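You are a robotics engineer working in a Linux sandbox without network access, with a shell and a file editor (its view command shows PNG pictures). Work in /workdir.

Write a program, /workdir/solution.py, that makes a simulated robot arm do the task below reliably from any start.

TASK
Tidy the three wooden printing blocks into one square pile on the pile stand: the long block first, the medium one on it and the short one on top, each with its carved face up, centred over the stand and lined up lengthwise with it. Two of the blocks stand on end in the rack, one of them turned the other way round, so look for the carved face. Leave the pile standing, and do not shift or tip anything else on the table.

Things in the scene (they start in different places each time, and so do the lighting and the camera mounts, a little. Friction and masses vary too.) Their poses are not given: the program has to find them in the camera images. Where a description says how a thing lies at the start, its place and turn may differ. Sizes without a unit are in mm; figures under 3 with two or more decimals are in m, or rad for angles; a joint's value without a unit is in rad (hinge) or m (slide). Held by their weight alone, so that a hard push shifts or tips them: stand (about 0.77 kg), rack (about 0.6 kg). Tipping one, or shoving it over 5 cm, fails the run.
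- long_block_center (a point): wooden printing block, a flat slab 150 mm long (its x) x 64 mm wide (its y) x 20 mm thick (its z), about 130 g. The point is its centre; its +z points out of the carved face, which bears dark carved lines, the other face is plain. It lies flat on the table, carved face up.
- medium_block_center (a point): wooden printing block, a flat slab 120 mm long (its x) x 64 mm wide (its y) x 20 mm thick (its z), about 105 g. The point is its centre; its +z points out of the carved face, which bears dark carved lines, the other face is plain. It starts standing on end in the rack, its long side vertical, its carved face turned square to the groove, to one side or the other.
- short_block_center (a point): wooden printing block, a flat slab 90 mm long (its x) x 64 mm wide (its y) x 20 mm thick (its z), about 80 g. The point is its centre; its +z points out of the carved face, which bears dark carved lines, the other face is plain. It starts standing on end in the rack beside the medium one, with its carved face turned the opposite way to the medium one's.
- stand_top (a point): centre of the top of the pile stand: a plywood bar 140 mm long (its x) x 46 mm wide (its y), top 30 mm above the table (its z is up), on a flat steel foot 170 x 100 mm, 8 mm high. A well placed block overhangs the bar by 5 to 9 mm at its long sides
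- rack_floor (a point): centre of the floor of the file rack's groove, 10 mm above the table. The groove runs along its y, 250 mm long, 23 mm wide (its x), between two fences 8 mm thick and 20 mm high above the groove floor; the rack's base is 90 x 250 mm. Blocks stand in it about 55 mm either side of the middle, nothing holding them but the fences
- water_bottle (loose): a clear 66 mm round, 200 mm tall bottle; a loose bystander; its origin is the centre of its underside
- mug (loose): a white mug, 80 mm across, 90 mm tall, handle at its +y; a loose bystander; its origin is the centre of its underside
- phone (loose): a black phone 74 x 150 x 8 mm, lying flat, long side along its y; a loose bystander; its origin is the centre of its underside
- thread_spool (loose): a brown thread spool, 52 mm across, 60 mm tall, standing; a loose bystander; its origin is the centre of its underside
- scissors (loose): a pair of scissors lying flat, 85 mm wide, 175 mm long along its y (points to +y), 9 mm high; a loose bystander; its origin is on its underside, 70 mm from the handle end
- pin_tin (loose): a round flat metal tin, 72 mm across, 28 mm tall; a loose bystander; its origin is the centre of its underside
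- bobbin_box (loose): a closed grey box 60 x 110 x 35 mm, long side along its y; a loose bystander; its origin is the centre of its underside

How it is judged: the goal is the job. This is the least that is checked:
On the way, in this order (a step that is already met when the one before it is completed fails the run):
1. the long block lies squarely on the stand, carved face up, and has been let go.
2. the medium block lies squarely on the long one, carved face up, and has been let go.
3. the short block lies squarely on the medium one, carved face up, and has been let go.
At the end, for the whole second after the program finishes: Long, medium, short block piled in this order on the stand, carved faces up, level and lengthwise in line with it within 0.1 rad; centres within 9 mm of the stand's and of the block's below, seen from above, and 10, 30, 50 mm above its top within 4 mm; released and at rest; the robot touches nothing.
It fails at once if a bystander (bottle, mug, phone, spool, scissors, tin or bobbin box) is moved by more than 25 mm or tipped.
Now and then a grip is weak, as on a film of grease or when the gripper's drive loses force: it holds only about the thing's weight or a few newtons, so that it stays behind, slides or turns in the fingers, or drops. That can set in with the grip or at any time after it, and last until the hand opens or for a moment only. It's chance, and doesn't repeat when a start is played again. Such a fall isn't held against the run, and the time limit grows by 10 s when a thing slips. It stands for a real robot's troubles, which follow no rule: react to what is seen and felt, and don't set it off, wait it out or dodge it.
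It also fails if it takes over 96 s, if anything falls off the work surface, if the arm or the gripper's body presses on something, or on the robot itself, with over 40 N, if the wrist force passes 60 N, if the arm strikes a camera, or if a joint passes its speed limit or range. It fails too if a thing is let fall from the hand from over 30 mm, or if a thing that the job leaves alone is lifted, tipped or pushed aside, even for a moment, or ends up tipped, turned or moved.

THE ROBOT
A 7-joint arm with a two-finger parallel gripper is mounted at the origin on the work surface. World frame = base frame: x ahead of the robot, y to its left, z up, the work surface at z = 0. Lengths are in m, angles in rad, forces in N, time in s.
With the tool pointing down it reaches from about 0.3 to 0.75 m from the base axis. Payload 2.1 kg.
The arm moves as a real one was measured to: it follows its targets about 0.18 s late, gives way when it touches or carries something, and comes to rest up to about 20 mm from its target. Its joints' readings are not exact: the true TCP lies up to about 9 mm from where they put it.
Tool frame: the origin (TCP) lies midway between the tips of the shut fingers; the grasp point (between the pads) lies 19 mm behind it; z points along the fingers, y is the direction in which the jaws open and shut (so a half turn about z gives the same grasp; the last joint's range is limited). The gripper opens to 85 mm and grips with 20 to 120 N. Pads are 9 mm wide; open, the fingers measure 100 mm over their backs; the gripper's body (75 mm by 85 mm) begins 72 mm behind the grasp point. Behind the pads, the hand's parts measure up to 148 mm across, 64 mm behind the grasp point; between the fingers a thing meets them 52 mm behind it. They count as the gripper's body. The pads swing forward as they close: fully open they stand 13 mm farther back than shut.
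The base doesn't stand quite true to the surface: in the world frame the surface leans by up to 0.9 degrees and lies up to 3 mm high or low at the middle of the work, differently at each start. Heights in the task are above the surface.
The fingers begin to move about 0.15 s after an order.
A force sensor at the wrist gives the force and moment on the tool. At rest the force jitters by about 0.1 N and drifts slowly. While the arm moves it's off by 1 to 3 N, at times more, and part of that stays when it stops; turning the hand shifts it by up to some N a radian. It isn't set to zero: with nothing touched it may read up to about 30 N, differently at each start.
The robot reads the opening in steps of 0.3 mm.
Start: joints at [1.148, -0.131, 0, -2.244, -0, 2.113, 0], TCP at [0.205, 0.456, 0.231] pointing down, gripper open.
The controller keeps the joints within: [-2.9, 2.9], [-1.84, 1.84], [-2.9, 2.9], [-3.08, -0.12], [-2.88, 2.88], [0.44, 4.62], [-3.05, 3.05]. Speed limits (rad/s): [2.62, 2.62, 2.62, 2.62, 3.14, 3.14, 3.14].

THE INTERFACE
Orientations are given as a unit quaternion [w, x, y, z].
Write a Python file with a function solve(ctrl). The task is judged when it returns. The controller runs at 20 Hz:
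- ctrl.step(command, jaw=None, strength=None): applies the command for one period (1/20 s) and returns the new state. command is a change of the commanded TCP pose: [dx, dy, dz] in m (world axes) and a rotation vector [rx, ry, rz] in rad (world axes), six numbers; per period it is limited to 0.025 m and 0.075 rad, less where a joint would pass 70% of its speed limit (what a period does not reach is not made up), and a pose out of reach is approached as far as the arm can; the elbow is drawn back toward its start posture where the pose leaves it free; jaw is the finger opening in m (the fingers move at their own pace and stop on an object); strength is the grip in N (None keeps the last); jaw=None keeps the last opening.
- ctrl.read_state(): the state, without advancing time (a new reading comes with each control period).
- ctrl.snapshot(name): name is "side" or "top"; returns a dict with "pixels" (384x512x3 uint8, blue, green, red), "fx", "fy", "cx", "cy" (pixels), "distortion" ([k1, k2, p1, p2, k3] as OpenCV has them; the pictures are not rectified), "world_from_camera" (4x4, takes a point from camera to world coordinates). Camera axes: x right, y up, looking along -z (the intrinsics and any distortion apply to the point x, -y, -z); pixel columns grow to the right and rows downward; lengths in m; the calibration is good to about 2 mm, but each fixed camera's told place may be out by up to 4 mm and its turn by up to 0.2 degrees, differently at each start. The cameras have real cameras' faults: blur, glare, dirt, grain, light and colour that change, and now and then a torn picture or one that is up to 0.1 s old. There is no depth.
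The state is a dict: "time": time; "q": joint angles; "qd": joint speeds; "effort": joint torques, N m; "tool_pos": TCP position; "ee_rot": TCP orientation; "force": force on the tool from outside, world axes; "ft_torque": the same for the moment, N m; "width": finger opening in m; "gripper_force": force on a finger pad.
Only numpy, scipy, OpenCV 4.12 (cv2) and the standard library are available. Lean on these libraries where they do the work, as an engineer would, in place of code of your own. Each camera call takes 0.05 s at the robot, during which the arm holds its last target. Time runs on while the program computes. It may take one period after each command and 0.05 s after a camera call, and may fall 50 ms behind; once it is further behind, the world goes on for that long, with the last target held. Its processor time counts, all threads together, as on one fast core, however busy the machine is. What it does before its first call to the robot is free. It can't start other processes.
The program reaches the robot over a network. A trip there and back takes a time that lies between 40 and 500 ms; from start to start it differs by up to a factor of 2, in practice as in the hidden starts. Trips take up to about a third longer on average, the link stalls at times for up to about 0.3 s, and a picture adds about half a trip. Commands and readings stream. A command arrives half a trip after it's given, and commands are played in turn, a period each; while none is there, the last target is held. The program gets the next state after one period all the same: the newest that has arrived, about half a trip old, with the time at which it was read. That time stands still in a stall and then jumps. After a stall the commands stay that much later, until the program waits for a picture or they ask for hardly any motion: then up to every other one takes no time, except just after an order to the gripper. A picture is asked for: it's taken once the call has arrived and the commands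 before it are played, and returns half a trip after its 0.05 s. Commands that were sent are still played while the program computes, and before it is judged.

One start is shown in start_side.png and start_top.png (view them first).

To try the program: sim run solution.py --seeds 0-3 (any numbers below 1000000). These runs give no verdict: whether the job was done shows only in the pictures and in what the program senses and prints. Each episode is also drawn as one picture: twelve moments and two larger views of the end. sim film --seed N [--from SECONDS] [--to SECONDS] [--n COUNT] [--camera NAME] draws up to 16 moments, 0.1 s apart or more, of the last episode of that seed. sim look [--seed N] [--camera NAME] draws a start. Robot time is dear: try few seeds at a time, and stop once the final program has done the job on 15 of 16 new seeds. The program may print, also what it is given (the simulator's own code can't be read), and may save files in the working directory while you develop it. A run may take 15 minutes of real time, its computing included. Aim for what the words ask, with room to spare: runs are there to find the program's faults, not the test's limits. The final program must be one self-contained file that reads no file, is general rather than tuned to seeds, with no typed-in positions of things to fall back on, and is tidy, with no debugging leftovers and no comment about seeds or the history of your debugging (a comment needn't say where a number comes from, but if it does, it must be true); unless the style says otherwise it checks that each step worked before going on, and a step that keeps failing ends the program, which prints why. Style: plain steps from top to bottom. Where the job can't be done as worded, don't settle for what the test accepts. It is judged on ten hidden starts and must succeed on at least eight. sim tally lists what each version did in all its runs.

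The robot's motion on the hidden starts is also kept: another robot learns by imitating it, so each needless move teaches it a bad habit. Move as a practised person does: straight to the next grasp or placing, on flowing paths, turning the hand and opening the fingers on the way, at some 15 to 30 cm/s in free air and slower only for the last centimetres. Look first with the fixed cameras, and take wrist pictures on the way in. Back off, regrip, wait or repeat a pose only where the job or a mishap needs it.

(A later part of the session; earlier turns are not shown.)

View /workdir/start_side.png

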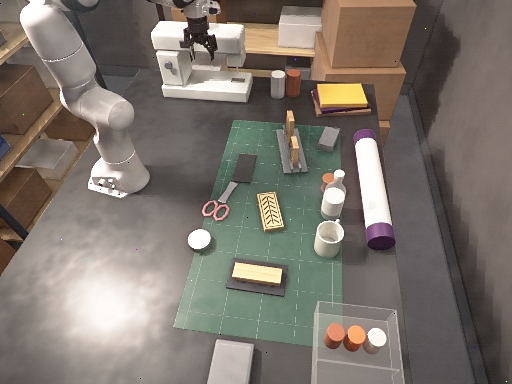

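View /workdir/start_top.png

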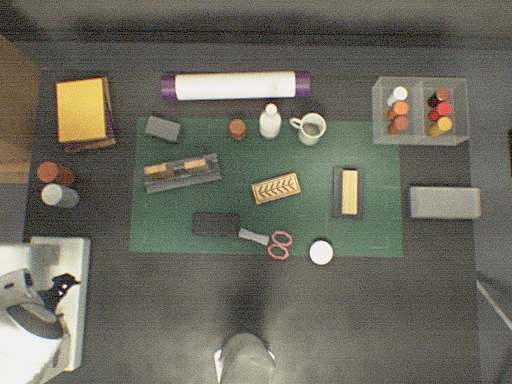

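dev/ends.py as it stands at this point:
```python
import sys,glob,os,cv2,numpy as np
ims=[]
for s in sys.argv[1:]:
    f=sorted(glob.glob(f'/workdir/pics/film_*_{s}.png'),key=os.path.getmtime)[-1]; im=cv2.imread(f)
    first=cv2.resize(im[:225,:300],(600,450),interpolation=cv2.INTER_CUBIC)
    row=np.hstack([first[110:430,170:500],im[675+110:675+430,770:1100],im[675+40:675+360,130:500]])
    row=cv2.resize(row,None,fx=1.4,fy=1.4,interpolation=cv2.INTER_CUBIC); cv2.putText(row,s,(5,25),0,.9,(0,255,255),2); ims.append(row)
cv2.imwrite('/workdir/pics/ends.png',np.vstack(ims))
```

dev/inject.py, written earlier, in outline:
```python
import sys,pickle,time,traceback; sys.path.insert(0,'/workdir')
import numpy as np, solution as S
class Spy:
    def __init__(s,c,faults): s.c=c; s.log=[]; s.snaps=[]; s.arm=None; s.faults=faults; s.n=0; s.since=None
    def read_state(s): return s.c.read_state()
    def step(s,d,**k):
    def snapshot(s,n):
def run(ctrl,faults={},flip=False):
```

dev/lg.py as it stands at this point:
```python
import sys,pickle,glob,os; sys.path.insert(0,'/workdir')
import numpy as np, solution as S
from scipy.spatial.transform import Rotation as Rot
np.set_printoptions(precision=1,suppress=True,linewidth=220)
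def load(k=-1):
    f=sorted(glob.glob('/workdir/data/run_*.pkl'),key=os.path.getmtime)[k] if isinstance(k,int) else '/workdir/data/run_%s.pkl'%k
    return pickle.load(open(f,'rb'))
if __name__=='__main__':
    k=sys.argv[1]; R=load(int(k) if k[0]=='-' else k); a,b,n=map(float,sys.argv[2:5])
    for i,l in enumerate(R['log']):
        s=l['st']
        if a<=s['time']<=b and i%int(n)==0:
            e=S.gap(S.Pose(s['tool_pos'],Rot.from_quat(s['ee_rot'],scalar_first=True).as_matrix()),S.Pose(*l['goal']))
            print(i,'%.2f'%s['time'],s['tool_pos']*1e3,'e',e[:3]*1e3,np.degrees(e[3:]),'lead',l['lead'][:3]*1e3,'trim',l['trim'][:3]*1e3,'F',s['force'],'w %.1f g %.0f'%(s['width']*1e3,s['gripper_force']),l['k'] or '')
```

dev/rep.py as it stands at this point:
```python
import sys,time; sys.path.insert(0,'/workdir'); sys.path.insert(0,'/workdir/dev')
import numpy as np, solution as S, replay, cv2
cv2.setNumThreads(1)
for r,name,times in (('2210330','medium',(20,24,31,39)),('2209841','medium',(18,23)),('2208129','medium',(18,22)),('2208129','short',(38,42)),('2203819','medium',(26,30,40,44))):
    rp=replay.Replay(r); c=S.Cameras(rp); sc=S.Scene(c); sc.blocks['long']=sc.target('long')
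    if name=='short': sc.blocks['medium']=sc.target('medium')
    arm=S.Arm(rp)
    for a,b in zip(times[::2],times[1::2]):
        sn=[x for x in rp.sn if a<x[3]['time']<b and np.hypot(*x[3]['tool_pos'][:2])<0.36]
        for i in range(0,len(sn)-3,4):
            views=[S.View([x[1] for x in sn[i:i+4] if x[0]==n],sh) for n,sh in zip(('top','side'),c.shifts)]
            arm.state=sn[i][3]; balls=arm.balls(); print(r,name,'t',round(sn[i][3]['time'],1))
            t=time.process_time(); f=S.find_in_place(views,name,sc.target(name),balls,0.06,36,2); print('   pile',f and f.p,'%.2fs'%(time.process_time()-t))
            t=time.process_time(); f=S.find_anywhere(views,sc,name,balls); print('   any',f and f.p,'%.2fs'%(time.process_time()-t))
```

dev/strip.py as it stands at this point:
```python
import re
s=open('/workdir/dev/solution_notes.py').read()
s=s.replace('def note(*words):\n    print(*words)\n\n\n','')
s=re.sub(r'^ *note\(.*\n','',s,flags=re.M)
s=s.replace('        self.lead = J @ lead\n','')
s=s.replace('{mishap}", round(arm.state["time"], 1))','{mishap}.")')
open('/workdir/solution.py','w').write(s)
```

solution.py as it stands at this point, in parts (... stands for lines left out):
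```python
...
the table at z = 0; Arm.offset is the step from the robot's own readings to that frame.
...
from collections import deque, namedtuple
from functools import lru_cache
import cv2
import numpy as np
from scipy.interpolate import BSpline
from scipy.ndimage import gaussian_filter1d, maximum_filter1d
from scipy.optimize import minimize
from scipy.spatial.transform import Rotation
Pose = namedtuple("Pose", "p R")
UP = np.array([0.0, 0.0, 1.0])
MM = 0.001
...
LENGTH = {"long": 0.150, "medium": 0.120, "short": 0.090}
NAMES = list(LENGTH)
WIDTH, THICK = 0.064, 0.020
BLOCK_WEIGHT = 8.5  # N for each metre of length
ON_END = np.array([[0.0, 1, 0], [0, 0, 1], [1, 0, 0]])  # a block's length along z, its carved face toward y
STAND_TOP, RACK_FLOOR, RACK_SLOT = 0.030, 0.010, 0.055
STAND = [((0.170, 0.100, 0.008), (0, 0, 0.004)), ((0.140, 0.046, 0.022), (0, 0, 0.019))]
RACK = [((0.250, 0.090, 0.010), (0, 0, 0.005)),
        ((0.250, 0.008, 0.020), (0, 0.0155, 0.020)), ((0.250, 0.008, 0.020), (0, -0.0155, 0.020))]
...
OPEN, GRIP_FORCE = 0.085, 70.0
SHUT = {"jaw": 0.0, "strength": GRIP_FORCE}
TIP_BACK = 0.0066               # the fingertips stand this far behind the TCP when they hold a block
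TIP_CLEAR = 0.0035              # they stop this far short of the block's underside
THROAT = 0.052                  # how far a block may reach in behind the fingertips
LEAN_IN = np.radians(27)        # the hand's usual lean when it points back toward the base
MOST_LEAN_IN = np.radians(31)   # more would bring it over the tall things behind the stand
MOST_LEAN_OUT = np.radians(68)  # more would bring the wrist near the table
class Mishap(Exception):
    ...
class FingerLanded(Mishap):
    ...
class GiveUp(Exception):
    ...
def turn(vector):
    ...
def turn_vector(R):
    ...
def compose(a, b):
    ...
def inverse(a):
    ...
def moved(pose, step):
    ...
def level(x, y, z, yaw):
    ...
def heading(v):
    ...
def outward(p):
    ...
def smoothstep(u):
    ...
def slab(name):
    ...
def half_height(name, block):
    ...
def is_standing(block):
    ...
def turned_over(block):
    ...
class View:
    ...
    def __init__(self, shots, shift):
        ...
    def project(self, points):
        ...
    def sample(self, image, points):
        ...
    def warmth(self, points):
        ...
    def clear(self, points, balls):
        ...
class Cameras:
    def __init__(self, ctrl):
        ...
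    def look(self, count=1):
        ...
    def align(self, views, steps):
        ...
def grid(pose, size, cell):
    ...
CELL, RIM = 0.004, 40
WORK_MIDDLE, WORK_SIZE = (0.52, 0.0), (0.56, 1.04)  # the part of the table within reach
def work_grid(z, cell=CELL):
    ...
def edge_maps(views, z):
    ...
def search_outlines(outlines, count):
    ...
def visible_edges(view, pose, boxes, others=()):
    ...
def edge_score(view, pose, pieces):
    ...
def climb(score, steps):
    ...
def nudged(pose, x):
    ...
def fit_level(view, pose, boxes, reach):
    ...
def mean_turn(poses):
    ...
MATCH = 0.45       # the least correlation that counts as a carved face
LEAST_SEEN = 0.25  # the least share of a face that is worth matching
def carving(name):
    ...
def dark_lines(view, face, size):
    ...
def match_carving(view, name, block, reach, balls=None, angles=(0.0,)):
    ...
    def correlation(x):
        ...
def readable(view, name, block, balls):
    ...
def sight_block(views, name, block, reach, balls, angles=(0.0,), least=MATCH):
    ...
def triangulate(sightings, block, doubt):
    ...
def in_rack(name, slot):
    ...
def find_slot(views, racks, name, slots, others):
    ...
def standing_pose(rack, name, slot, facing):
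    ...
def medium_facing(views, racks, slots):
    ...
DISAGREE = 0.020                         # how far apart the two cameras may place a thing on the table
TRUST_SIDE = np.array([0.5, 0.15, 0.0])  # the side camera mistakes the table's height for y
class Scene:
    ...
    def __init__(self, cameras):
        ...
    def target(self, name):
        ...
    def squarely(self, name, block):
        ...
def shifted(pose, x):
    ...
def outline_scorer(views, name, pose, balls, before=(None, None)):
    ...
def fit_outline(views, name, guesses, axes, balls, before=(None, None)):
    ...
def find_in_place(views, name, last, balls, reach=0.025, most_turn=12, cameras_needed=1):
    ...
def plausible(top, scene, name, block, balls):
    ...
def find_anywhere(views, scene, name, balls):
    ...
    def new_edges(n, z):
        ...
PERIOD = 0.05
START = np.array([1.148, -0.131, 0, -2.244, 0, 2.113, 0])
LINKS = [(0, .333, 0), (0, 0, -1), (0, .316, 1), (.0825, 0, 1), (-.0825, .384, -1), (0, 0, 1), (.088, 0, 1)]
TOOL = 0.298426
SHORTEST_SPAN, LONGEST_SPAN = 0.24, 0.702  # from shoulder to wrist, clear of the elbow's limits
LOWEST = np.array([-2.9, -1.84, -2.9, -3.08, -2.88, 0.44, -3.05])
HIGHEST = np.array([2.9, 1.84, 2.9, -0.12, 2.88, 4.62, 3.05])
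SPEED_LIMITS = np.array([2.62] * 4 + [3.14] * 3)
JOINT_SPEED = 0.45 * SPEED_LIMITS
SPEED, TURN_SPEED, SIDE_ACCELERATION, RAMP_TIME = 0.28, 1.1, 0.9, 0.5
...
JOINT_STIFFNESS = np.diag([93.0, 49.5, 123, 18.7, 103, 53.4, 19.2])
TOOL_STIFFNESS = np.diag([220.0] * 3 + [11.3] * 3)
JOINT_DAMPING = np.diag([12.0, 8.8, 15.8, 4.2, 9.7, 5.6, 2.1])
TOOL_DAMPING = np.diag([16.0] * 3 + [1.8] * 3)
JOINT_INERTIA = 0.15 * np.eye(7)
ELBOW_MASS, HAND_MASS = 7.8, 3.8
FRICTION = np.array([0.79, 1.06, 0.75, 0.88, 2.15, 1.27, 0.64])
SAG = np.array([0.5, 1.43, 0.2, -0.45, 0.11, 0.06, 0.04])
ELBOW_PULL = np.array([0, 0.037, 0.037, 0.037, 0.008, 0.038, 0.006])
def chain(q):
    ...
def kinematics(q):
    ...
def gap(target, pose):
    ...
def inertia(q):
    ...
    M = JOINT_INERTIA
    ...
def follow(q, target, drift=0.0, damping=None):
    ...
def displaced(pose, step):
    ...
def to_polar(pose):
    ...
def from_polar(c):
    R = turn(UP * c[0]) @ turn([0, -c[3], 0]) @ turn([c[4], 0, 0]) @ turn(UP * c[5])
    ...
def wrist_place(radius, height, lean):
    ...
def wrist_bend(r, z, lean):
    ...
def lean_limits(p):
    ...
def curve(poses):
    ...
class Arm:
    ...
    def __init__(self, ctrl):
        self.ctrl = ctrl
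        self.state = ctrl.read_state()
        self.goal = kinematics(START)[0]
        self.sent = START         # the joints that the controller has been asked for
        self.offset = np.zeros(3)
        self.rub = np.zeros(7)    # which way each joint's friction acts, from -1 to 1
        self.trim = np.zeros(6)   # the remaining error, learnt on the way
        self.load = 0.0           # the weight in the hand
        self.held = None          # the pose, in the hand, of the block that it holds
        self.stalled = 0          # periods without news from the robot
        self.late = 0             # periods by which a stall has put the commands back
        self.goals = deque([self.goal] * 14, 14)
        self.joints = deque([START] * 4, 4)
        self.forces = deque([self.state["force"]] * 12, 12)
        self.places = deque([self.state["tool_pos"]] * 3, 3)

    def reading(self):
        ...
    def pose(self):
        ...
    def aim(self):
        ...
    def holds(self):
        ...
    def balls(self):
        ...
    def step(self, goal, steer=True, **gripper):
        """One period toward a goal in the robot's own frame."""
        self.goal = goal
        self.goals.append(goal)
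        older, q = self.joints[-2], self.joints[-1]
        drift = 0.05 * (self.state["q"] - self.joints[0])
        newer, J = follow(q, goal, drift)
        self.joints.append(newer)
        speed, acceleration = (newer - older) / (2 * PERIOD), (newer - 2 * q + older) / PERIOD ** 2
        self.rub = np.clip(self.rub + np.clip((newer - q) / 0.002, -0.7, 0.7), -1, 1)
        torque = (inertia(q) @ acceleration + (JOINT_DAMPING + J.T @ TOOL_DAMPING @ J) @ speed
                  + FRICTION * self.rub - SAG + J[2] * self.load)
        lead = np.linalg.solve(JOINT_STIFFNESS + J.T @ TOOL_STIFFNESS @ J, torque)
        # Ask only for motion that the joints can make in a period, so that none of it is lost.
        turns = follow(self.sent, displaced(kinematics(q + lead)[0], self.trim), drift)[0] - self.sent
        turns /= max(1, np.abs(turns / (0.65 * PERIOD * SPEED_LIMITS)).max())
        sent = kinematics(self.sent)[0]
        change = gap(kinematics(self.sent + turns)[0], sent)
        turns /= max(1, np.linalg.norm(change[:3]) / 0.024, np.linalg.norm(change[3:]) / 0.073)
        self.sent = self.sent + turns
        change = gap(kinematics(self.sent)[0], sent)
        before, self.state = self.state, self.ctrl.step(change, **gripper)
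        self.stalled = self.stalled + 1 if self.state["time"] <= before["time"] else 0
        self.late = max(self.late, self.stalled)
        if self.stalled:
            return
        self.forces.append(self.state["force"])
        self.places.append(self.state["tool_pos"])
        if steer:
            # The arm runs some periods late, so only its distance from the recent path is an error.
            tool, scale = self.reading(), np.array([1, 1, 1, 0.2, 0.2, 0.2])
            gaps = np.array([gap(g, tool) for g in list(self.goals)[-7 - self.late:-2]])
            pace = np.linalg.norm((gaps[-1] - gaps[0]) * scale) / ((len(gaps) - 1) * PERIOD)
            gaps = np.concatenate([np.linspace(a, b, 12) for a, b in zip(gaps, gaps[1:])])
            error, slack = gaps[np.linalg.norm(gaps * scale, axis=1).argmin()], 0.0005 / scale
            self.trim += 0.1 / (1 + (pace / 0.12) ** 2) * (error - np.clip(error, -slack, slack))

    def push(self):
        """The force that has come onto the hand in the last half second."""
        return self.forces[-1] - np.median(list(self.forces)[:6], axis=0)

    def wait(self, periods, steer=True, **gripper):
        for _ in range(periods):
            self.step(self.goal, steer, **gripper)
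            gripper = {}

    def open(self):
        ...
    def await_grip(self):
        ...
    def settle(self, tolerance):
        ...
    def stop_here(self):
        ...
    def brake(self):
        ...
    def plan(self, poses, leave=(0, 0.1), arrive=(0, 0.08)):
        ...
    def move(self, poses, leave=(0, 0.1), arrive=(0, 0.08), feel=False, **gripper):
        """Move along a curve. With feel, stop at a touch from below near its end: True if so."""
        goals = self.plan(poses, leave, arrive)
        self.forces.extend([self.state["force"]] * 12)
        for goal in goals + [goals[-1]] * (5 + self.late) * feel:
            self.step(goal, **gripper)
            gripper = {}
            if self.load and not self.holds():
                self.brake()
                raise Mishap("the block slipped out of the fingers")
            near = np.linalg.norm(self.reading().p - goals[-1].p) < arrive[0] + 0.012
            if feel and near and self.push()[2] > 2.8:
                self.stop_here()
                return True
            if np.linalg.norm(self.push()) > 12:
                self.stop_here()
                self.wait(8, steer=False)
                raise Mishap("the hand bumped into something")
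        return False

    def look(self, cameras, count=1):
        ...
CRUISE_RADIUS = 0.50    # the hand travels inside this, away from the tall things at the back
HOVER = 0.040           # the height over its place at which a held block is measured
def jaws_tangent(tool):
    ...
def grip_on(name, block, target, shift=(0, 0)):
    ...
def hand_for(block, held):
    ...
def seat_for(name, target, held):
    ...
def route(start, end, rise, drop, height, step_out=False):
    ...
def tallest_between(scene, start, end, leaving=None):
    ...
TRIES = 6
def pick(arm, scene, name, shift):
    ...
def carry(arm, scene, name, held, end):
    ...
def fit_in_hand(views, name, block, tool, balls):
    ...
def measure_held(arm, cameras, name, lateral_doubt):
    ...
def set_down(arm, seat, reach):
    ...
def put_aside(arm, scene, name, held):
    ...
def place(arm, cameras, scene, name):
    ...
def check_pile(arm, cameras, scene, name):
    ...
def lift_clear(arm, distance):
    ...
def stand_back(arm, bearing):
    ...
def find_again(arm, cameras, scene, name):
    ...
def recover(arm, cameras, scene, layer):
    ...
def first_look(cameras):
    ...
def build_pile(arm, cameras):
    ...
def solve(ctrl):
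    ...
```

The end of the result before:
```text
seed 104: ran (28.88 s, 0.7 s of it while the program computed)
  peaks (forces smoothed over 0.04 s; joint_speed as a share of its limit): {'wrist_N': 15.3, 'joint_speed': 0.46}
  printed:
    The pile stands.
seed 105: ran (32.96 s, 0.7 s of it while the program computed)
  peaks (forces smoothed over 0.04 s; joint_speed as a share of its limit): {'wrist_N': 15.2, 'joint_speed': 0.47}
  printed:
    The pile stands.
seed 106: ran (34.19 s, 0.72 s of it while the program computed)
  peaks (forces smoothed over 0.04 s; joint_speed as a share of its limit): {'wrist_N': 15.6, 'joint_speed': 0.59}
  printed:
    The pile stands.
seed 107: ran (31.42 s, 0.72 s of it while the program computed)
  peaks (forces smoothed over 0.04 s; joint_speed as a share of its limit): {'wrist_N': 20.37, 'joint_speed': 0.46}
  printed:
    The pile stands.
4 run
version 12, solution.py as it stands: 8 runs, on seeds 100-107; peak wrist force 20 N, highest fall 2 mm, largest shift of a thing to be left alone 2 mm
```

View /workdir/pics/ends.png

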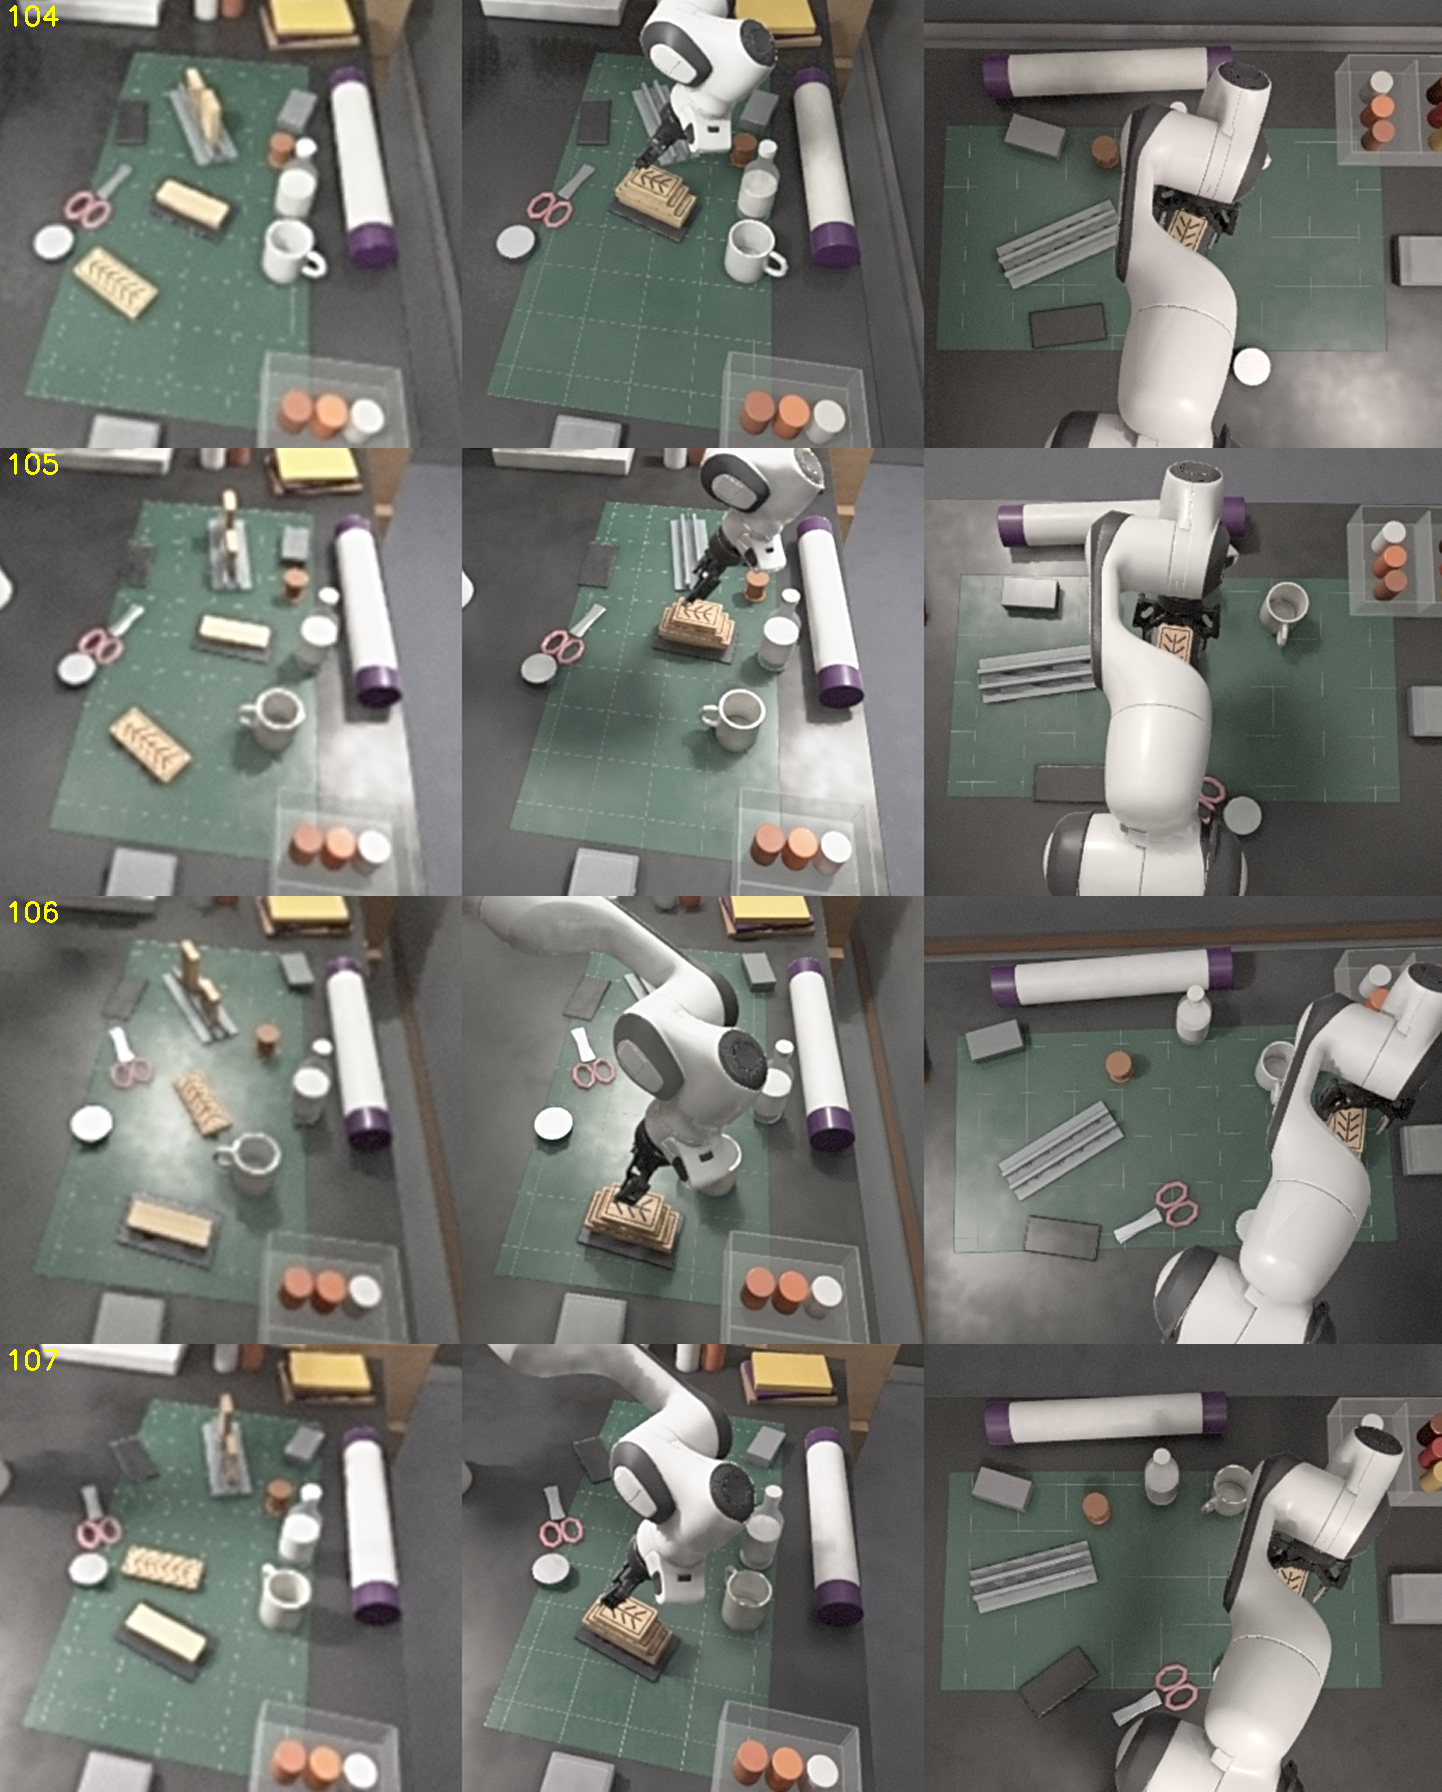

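```bash
cd /workdir && sim run solution.py --seeds 108-111 | grep -v drawn; python3 dev/ends.py 108 109 110 111; sim tally | tail -1
```

View /workdir/pics/ends.png

```text
seed 108: ran (45.77 s, 2.96 s of it while the program computed)
  peaks (forces smoothed over 0.04 s; joint_speed as a share of its limit): {'wrist_N': 11.94, 'joint_speed': 0.62}
  printed:
    medium block: the hand bumped into something.
    The pile stands.
seed 109: ran (33.52 s, 0.65 s of it while the program computed)
  peaks (forces smoothed over 0.04 s; joint_speed as a share of its limit): {'wrist_N': 17.81, 'joint_speed': 0.63}
  printed:
    The pile stands.
seed 110: ran (40.95 s, 2.59 s of it while the program computed)
  peaks (forces smoothed over 0.04 s; joint_speed as a share of its limit): {'wrist_N': 13.51, 'joint_speed': 0.46}
  printed:
    short block: the block slipped out of the fingers.
    The pile stands.
seed 111: ran (31.06 s, 0.66 s of it while the program computed)
  peaks (forces smoothed over 0.04 s; joint_speed as a share of its limit): {'wrist_N': 16.33, 'joint_speed': 0.46}
  printed:
    The pile stands.
4 run
version 12, solution.py as it stands: 12 runs, on seeds 100-111; peak wrist force 20 N, highest fall 2 mm, largest shift of a thing to be left alone 2 mm
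```

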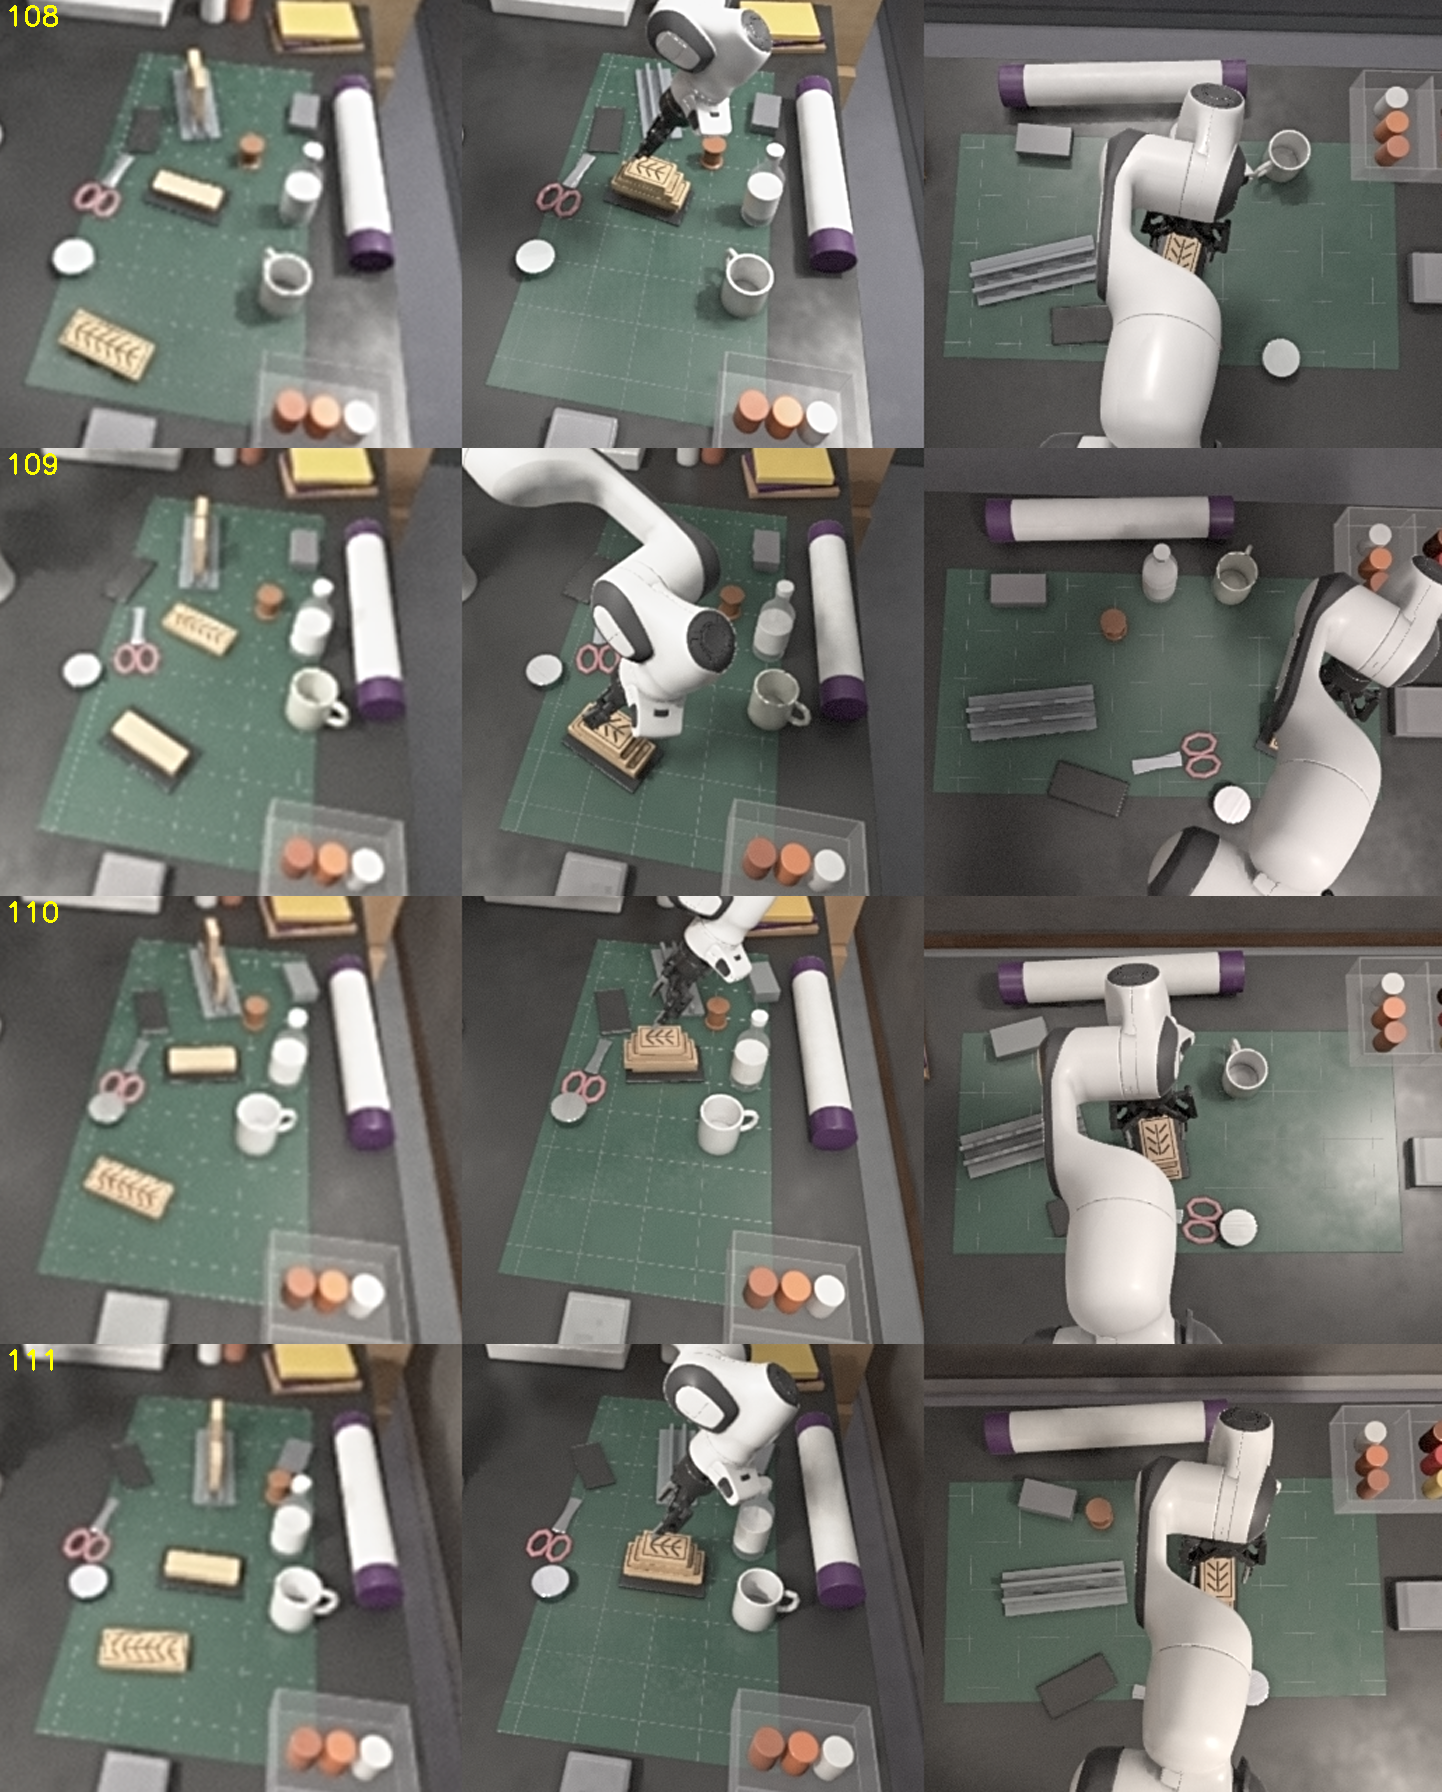

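View /workdir/pics/film_40_108.png

```bash
cd /workdir && ls pics | grep -E "_1(08|10)"; sim film --seed 108 --from 13 --to 20.5 --n 16; sim film --seed 110 --from 20 --to 35 --n 16
```

```text
The path /workdir/pics/film_40_108.png does not exist. Please provide a valid path.
```

```text
film_48_108.png
film_48_110.png
picture: /workdir/pics/part_2_108.png
picture: /workdir/pics/part_3_110.png
```

View /workdir/pics/part_2_108.png

View /workdir/pics/part_3_110.png

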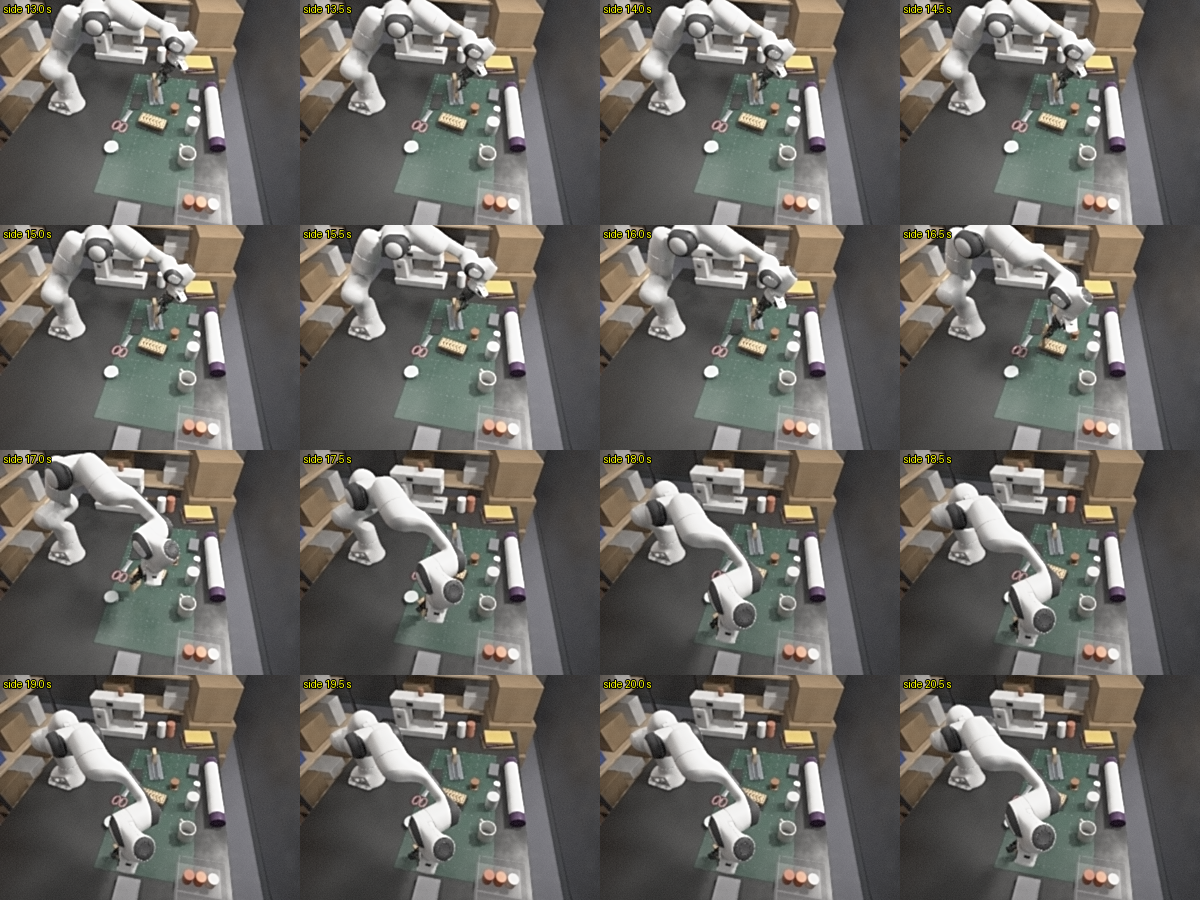

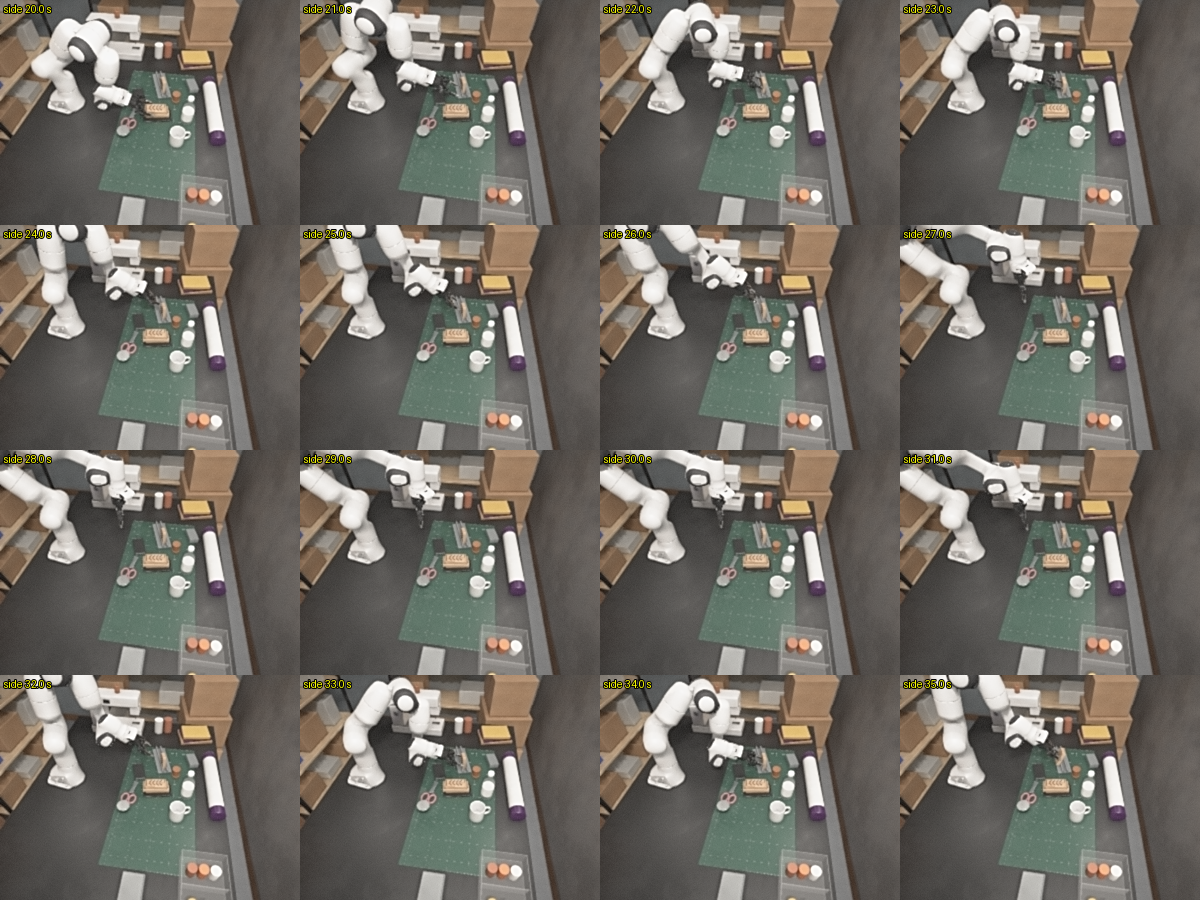

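```bash
cd /workdir && printf "import sys; sys.path.insert(0,'/workdir/dev')\nimport inject\ndef solve(ctrl): inject.run(ctrl)\n" > dev/logged.py; sim run dev/logged.py --seeds 108 | grep -v drawn; python3 dev/lg.py -1 13.6 15.2 1 | cut -c1-40,115-; cat > dev/bump.py <<'E'
import glob,pickle,numpy as np
for f in sorted(glob.glob('/workdir/data/run_*.pkl')):
    L=pickle.load(open(f,'rb'))['log']; L=[l for a,l in zip(L,L[1:]) if l['st']['time']>a['st']['time']]
    F=np.array([l['st']['force'] for l in L]); out=[]
    for n in (30,):
      for k in (1,2,3):
        v=[np.linalg.norm(F[i-k:i]-np.median(F[i-n:i-6],0),axis=1).min() for i in range(n,len(F))]
        out.append('%.1f@%.1f'%(max(v),L[n+int(np.argmax(v))-1]['st']['time']))
    print(f[-11:],out)
E
python3 dev/bump.py
```

```text
seed 108: ran (30.47 s, 0.78 s of it while the program computed)
  peaks (forces smoothed over 0.04 s; joint_speed as a share of its limit): {'wrist_N': 11.94, 'joint_speed': 0.57}
  printed:
    The pile stands.
    /workdir/data/run_2214289.pkl
1 run
229 13.61 [505.4 164.5  81.8] e [-0.1 -1.2 -7.9] w 85.2 g 0 
230 13.66 [505.1 164.3  79.6] e [-0.4 -1.2 -8.1] w 85.2 g 0 
231 13.71 [504.9 164.3  78. ] e [-0.5 -1.1 -8.1] w 85.2 g 0 
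232 13.76 [504.8 164.3  77. ] e [-0.7 -1.9 -8.2] w 85.2 g 0 
233 13.81 [504.6 164.3  76.4] e [-0.9 -1.  -7.8] w 85.2 g 0 
234 13.86 [504.5 164.3  76.2] e [-1.  -1.1 -7.6] w 85.2 g 0 
235 13.91 [504.4 164.4  76.1] e [-1.1 -1.1 -7.6] w 85.2 g 0 {'jaw': 0.0, 'strength': 70.0}
236 13.96 [504.3 164.5  76. ] e [-1.2 -1.  -7.6] w 85.2 g 0 
237 14.01 [504.2 164.6  76. ] e [-1.2 -1.1 -7.2] w 85.2 g 0 
238 14.06 [504.2 164.7  75.9] e [-1.3 -1.8 -7.3] w 85.2 g 0 
239 14.11 [504.1 164.8  75.8] e [-1.4 -1.9 -7.3] w 85.2 g 0 
240 14.16 [504.  164.9  75.8] e [-1.5 -1.8 -7.1] w 85.2 g 0 
241 14.21 [504.  165.   75.7] e [-1.5 -0.8 -7.4] w 80.4 g 0 
242 14.26 [503.9 165.1  75.6] e [-1.6 -0.7 -7.4] w 72.8 g 0 
243 14.31 [503.9 165.1  75.6] e [-1.6 -0.7 -7.4] w 65.3 g 0 
244 14.36 [504.5 165.2  76.7] e [-1.  -0.  -7.6] w 62.2 g 76 
245 14.41 [505.  165.4  77.1] e [-0.5 -0.1 -7.9] w 62.2 g 76 
246 14.46 [504.9 165.4  76.8] e [-0.5 -0.6 -8.7] w 62.2 g 76 
247 14.51 [504.7 165.2  76.6] e [-0.8 -0.7 -8.5] w 62.2 g 76 
248 14.56 [504.5 165.1  76.3] e [-1.  -0.7 -8.7] w 62.2 g 76 
249 14.61 [504.4 165.   76.2] e [-1.1 -0.9 -8.7] w 62.2 g 76 
250 14.66 [504.4 165.   76.2] e [ -1.1    3.7 -7.9] w 62.2 g 76 
251 14.71 [504.5 165.   76.3] e [ -1.     4.  -9.3] w 62.2 g 76 
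252 14.76 [504.7 165.2  76.9] e [ -0.7  .8 -9.8] w 62.2 g 76 
253 14.81 [505.3 165.3  78.5] e [ -0.2   4.3 -10.1] w 62.2 g 76 
254 14.86 [505.2 165.3  81.5] e [ -0.1   4.6 -10. ] w 62.2 g 76 
255 14.91 [505.3 165.3  85.9] e [  0.1  .1 -9.9] w 62.2 g 76 
256 14.96 [505.3 165.3  91.4] e [  0.4  .9 -9.9] w 62.2 g 76 
257 15.01 [505.4 165.2  97.4] e [  0.8  .7 -9.4] w 62.2 g 76 
258 15.06 [506.1 165.2 103.4] e [  2.1  .3 -9.3] w 62.2 g 76 
259 15.11 [507.  165.  109.6] e [  3.6  .  -8.8] w 62.2 g 76 
260 15.16 [507.5 164.  115.7] e [  4.6  .  -8.6] w 62.2 g 76 
2188422.pkl ['22.9@14.8', '9.6@5.9', '5.5@5.9']
2195496.pkl ['28.1@9.8', '9.7@5.8', '6.1@26.8']
2195805.pkl ['30.4@4.8', '11.7@5.0', '8.7@5.0']
2195870.pkl ['22.0@6.3', '17.6@6.1', '17.6@6.2']
2198900.pkl ['25.3@12.5', '15.0@8.3', '14.2@8.3']
2198958.pkl ['16.8@5.6', '16.7@5.7', '15.9@5.7']
2199130.pkl ['22.8@5.4', '15.1@5.7', '14.5@5.6']
2199196.pkl ['29.6@5.4', '10.4@5.6', '9.3@5.6']
2201201.pkl ['32.0@5.4', '10.1@5.6', '7.6@5.6']
2201493.pkl ['17.9@5.6', '16.8@5.6', '15.4@5.6']
2201516.pkl ['31.2@4.9', '19.1@5.2', '17.2@5.2']
2201577.pkl ['15.6@5.7', '15.0@5.7', '14.3@5.7']
2202457.pkl ['23.7@5.7', '10.0@5.8', '6.1@9.9']
2203819.pkl ['17.0@6.0', '16.9@6.0', '16.9@6.1']
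2204111.pkl ['14.4@5.7', '13.1@5.8', '9.0@5.7']
2208129.pkl ['17.9@5.7', '13.1@5.8', '9.0@5.8']
2208564.pkl ['45.1@9.5', '8.8@16.6', '8.8@16.7']
2209841.pkl ['24.8@37.0', '13.3@5.8', '13.3@5.8']
2210330.pkl ['12.5@6.0', '10.9@6.0', '8.2@26.5']
2214289.pkl ['34.2@10.3', '12.2@10.3', '6.8@10.4']
```

```bash
cd /workdir && python3 - <<'E'
s=open('dev/solution_notes.py').read()
s=s.replace('''        self.forces = deque([self.state["force"]] * 12, 12)
''','''        self.forces = deque([self.state["force"]] * 12, 12)  # the latest readings within this move
        self.felt = deque([self.state["force"]] * 30, 30)    # a longer record, kept across moves
''')
s=s.replace('''        self.forces.append(self.state["force"])
''','''        self.forces.append(self.state["force"])
        self.felt.append(self.state["force"])
''')
s=s.replace('''    def wait(self, periods''','''    def bumped(self):
        """Whether a hard push has set in and lasts; the jolt of the closing fingers is brief."""
        felt = np.array(self.felt)
        lasting = np.linalg.norm(felt[-2:] - np.median(felt[:-6], axis=0), axis=1).min()
        return min(lasting, np.linalg.norm(self.push())) > 12

    def wait(self, periods''')
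s=s.replace("if np.linalg.norm(self.push()) > 12:\n                self.stop_here()","if self.bumped():\n                self.stop_here()")
open('dev/solution_notes.py','w').write(s)
E
python3 dev/strip.py; cat > dev/rep.py <<'E'
import sys; sys.path.insert(0,'/workdir'); sys.path.insert(0,'/workdir/dev')
import numpy as np, solution as S, replay
for r in '2214289 2201201 2201493 2201516 2202457 2201577 2208129 2209841'.split():
    m=[0,0]
    def b(self):
        felt=np.array(self.felt); l=np.linalg.norm(felt[-2:]-np.median(felt[:-6],axis=0),axis=1).min(); p=np.linalg.norm(self.push())
        m[0]=max(m[0],min(l,p)); m[1]=max(m[1],p); return False
    S.Arm.bumped=b
    try: S.solve(replay.Replay(r))
    except Exception as e: print(repr(e))
    print(r,'new %.1f old %.1f'%tuple(m))
E
OMP_NUM_THREADS=1 python3 dev/rep.py | grep new; grep -n "note\|self.lead" solution.py; sim run solution.py --seeds 200-203 | grep -v drawn; python3 dev/ends.py 200 201 202 203; sim tally | tail -1
```

View /workdir/pics/ends.png

```text
2214289 new 2.5 old 3.3
2201201 new 2.7 old 3.4
2201493 new 2.8 old 3.1
2201516 new 2.9 old 4.5
2202457 new 3.1 old 6.9
2201577 new 3.2 old 4.5
2208129 new 2.6 old 6.6
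2209841 new 2.4 old 3.1
seed 200: ran (31.17 s, 0.65 s of it while the program computed)
  peaks (forces smoothed over 0.04 s; joint_speed as a share of its limit): {'wrist_N': 14.07, 'joint_speed': 0.6}
  printed:
    The pile stands.
seed 201: ran (31.63 s, 0.64 s of it while the program computed)
  peaks (forces smoothed over 0.04 s; joint_speed as a share of its limit): {'wrist_N': 13.33, 'joint_speed': 0.53}
  printed:
    The pile stands.
seed 202: ran (29.84 s, 0.68 s of it while the program computed)
  peaks (forces smoothed over 0.04 s; joint_speed as a share of its limit): {'wrist_N': 14.39, 'joint_speed': 0.49}
  printed:
    The pile stands.
seed 203: ran (34.6 s, 0.72 s of it while the program computed)
  peaks (forces smoothed over 0.04 s; joint_speed as a share of its limit): {'wrist_N': 16.13, 'joint_speed': 0.66}
  printed:
    The pile stands.
4 run
version 14, solution.py as it stands: 4 runs, on seeds 200-203; peak wrist force 16 N, highest fall 0 mm, largest shift of a thing to be left alone 1 mm
```

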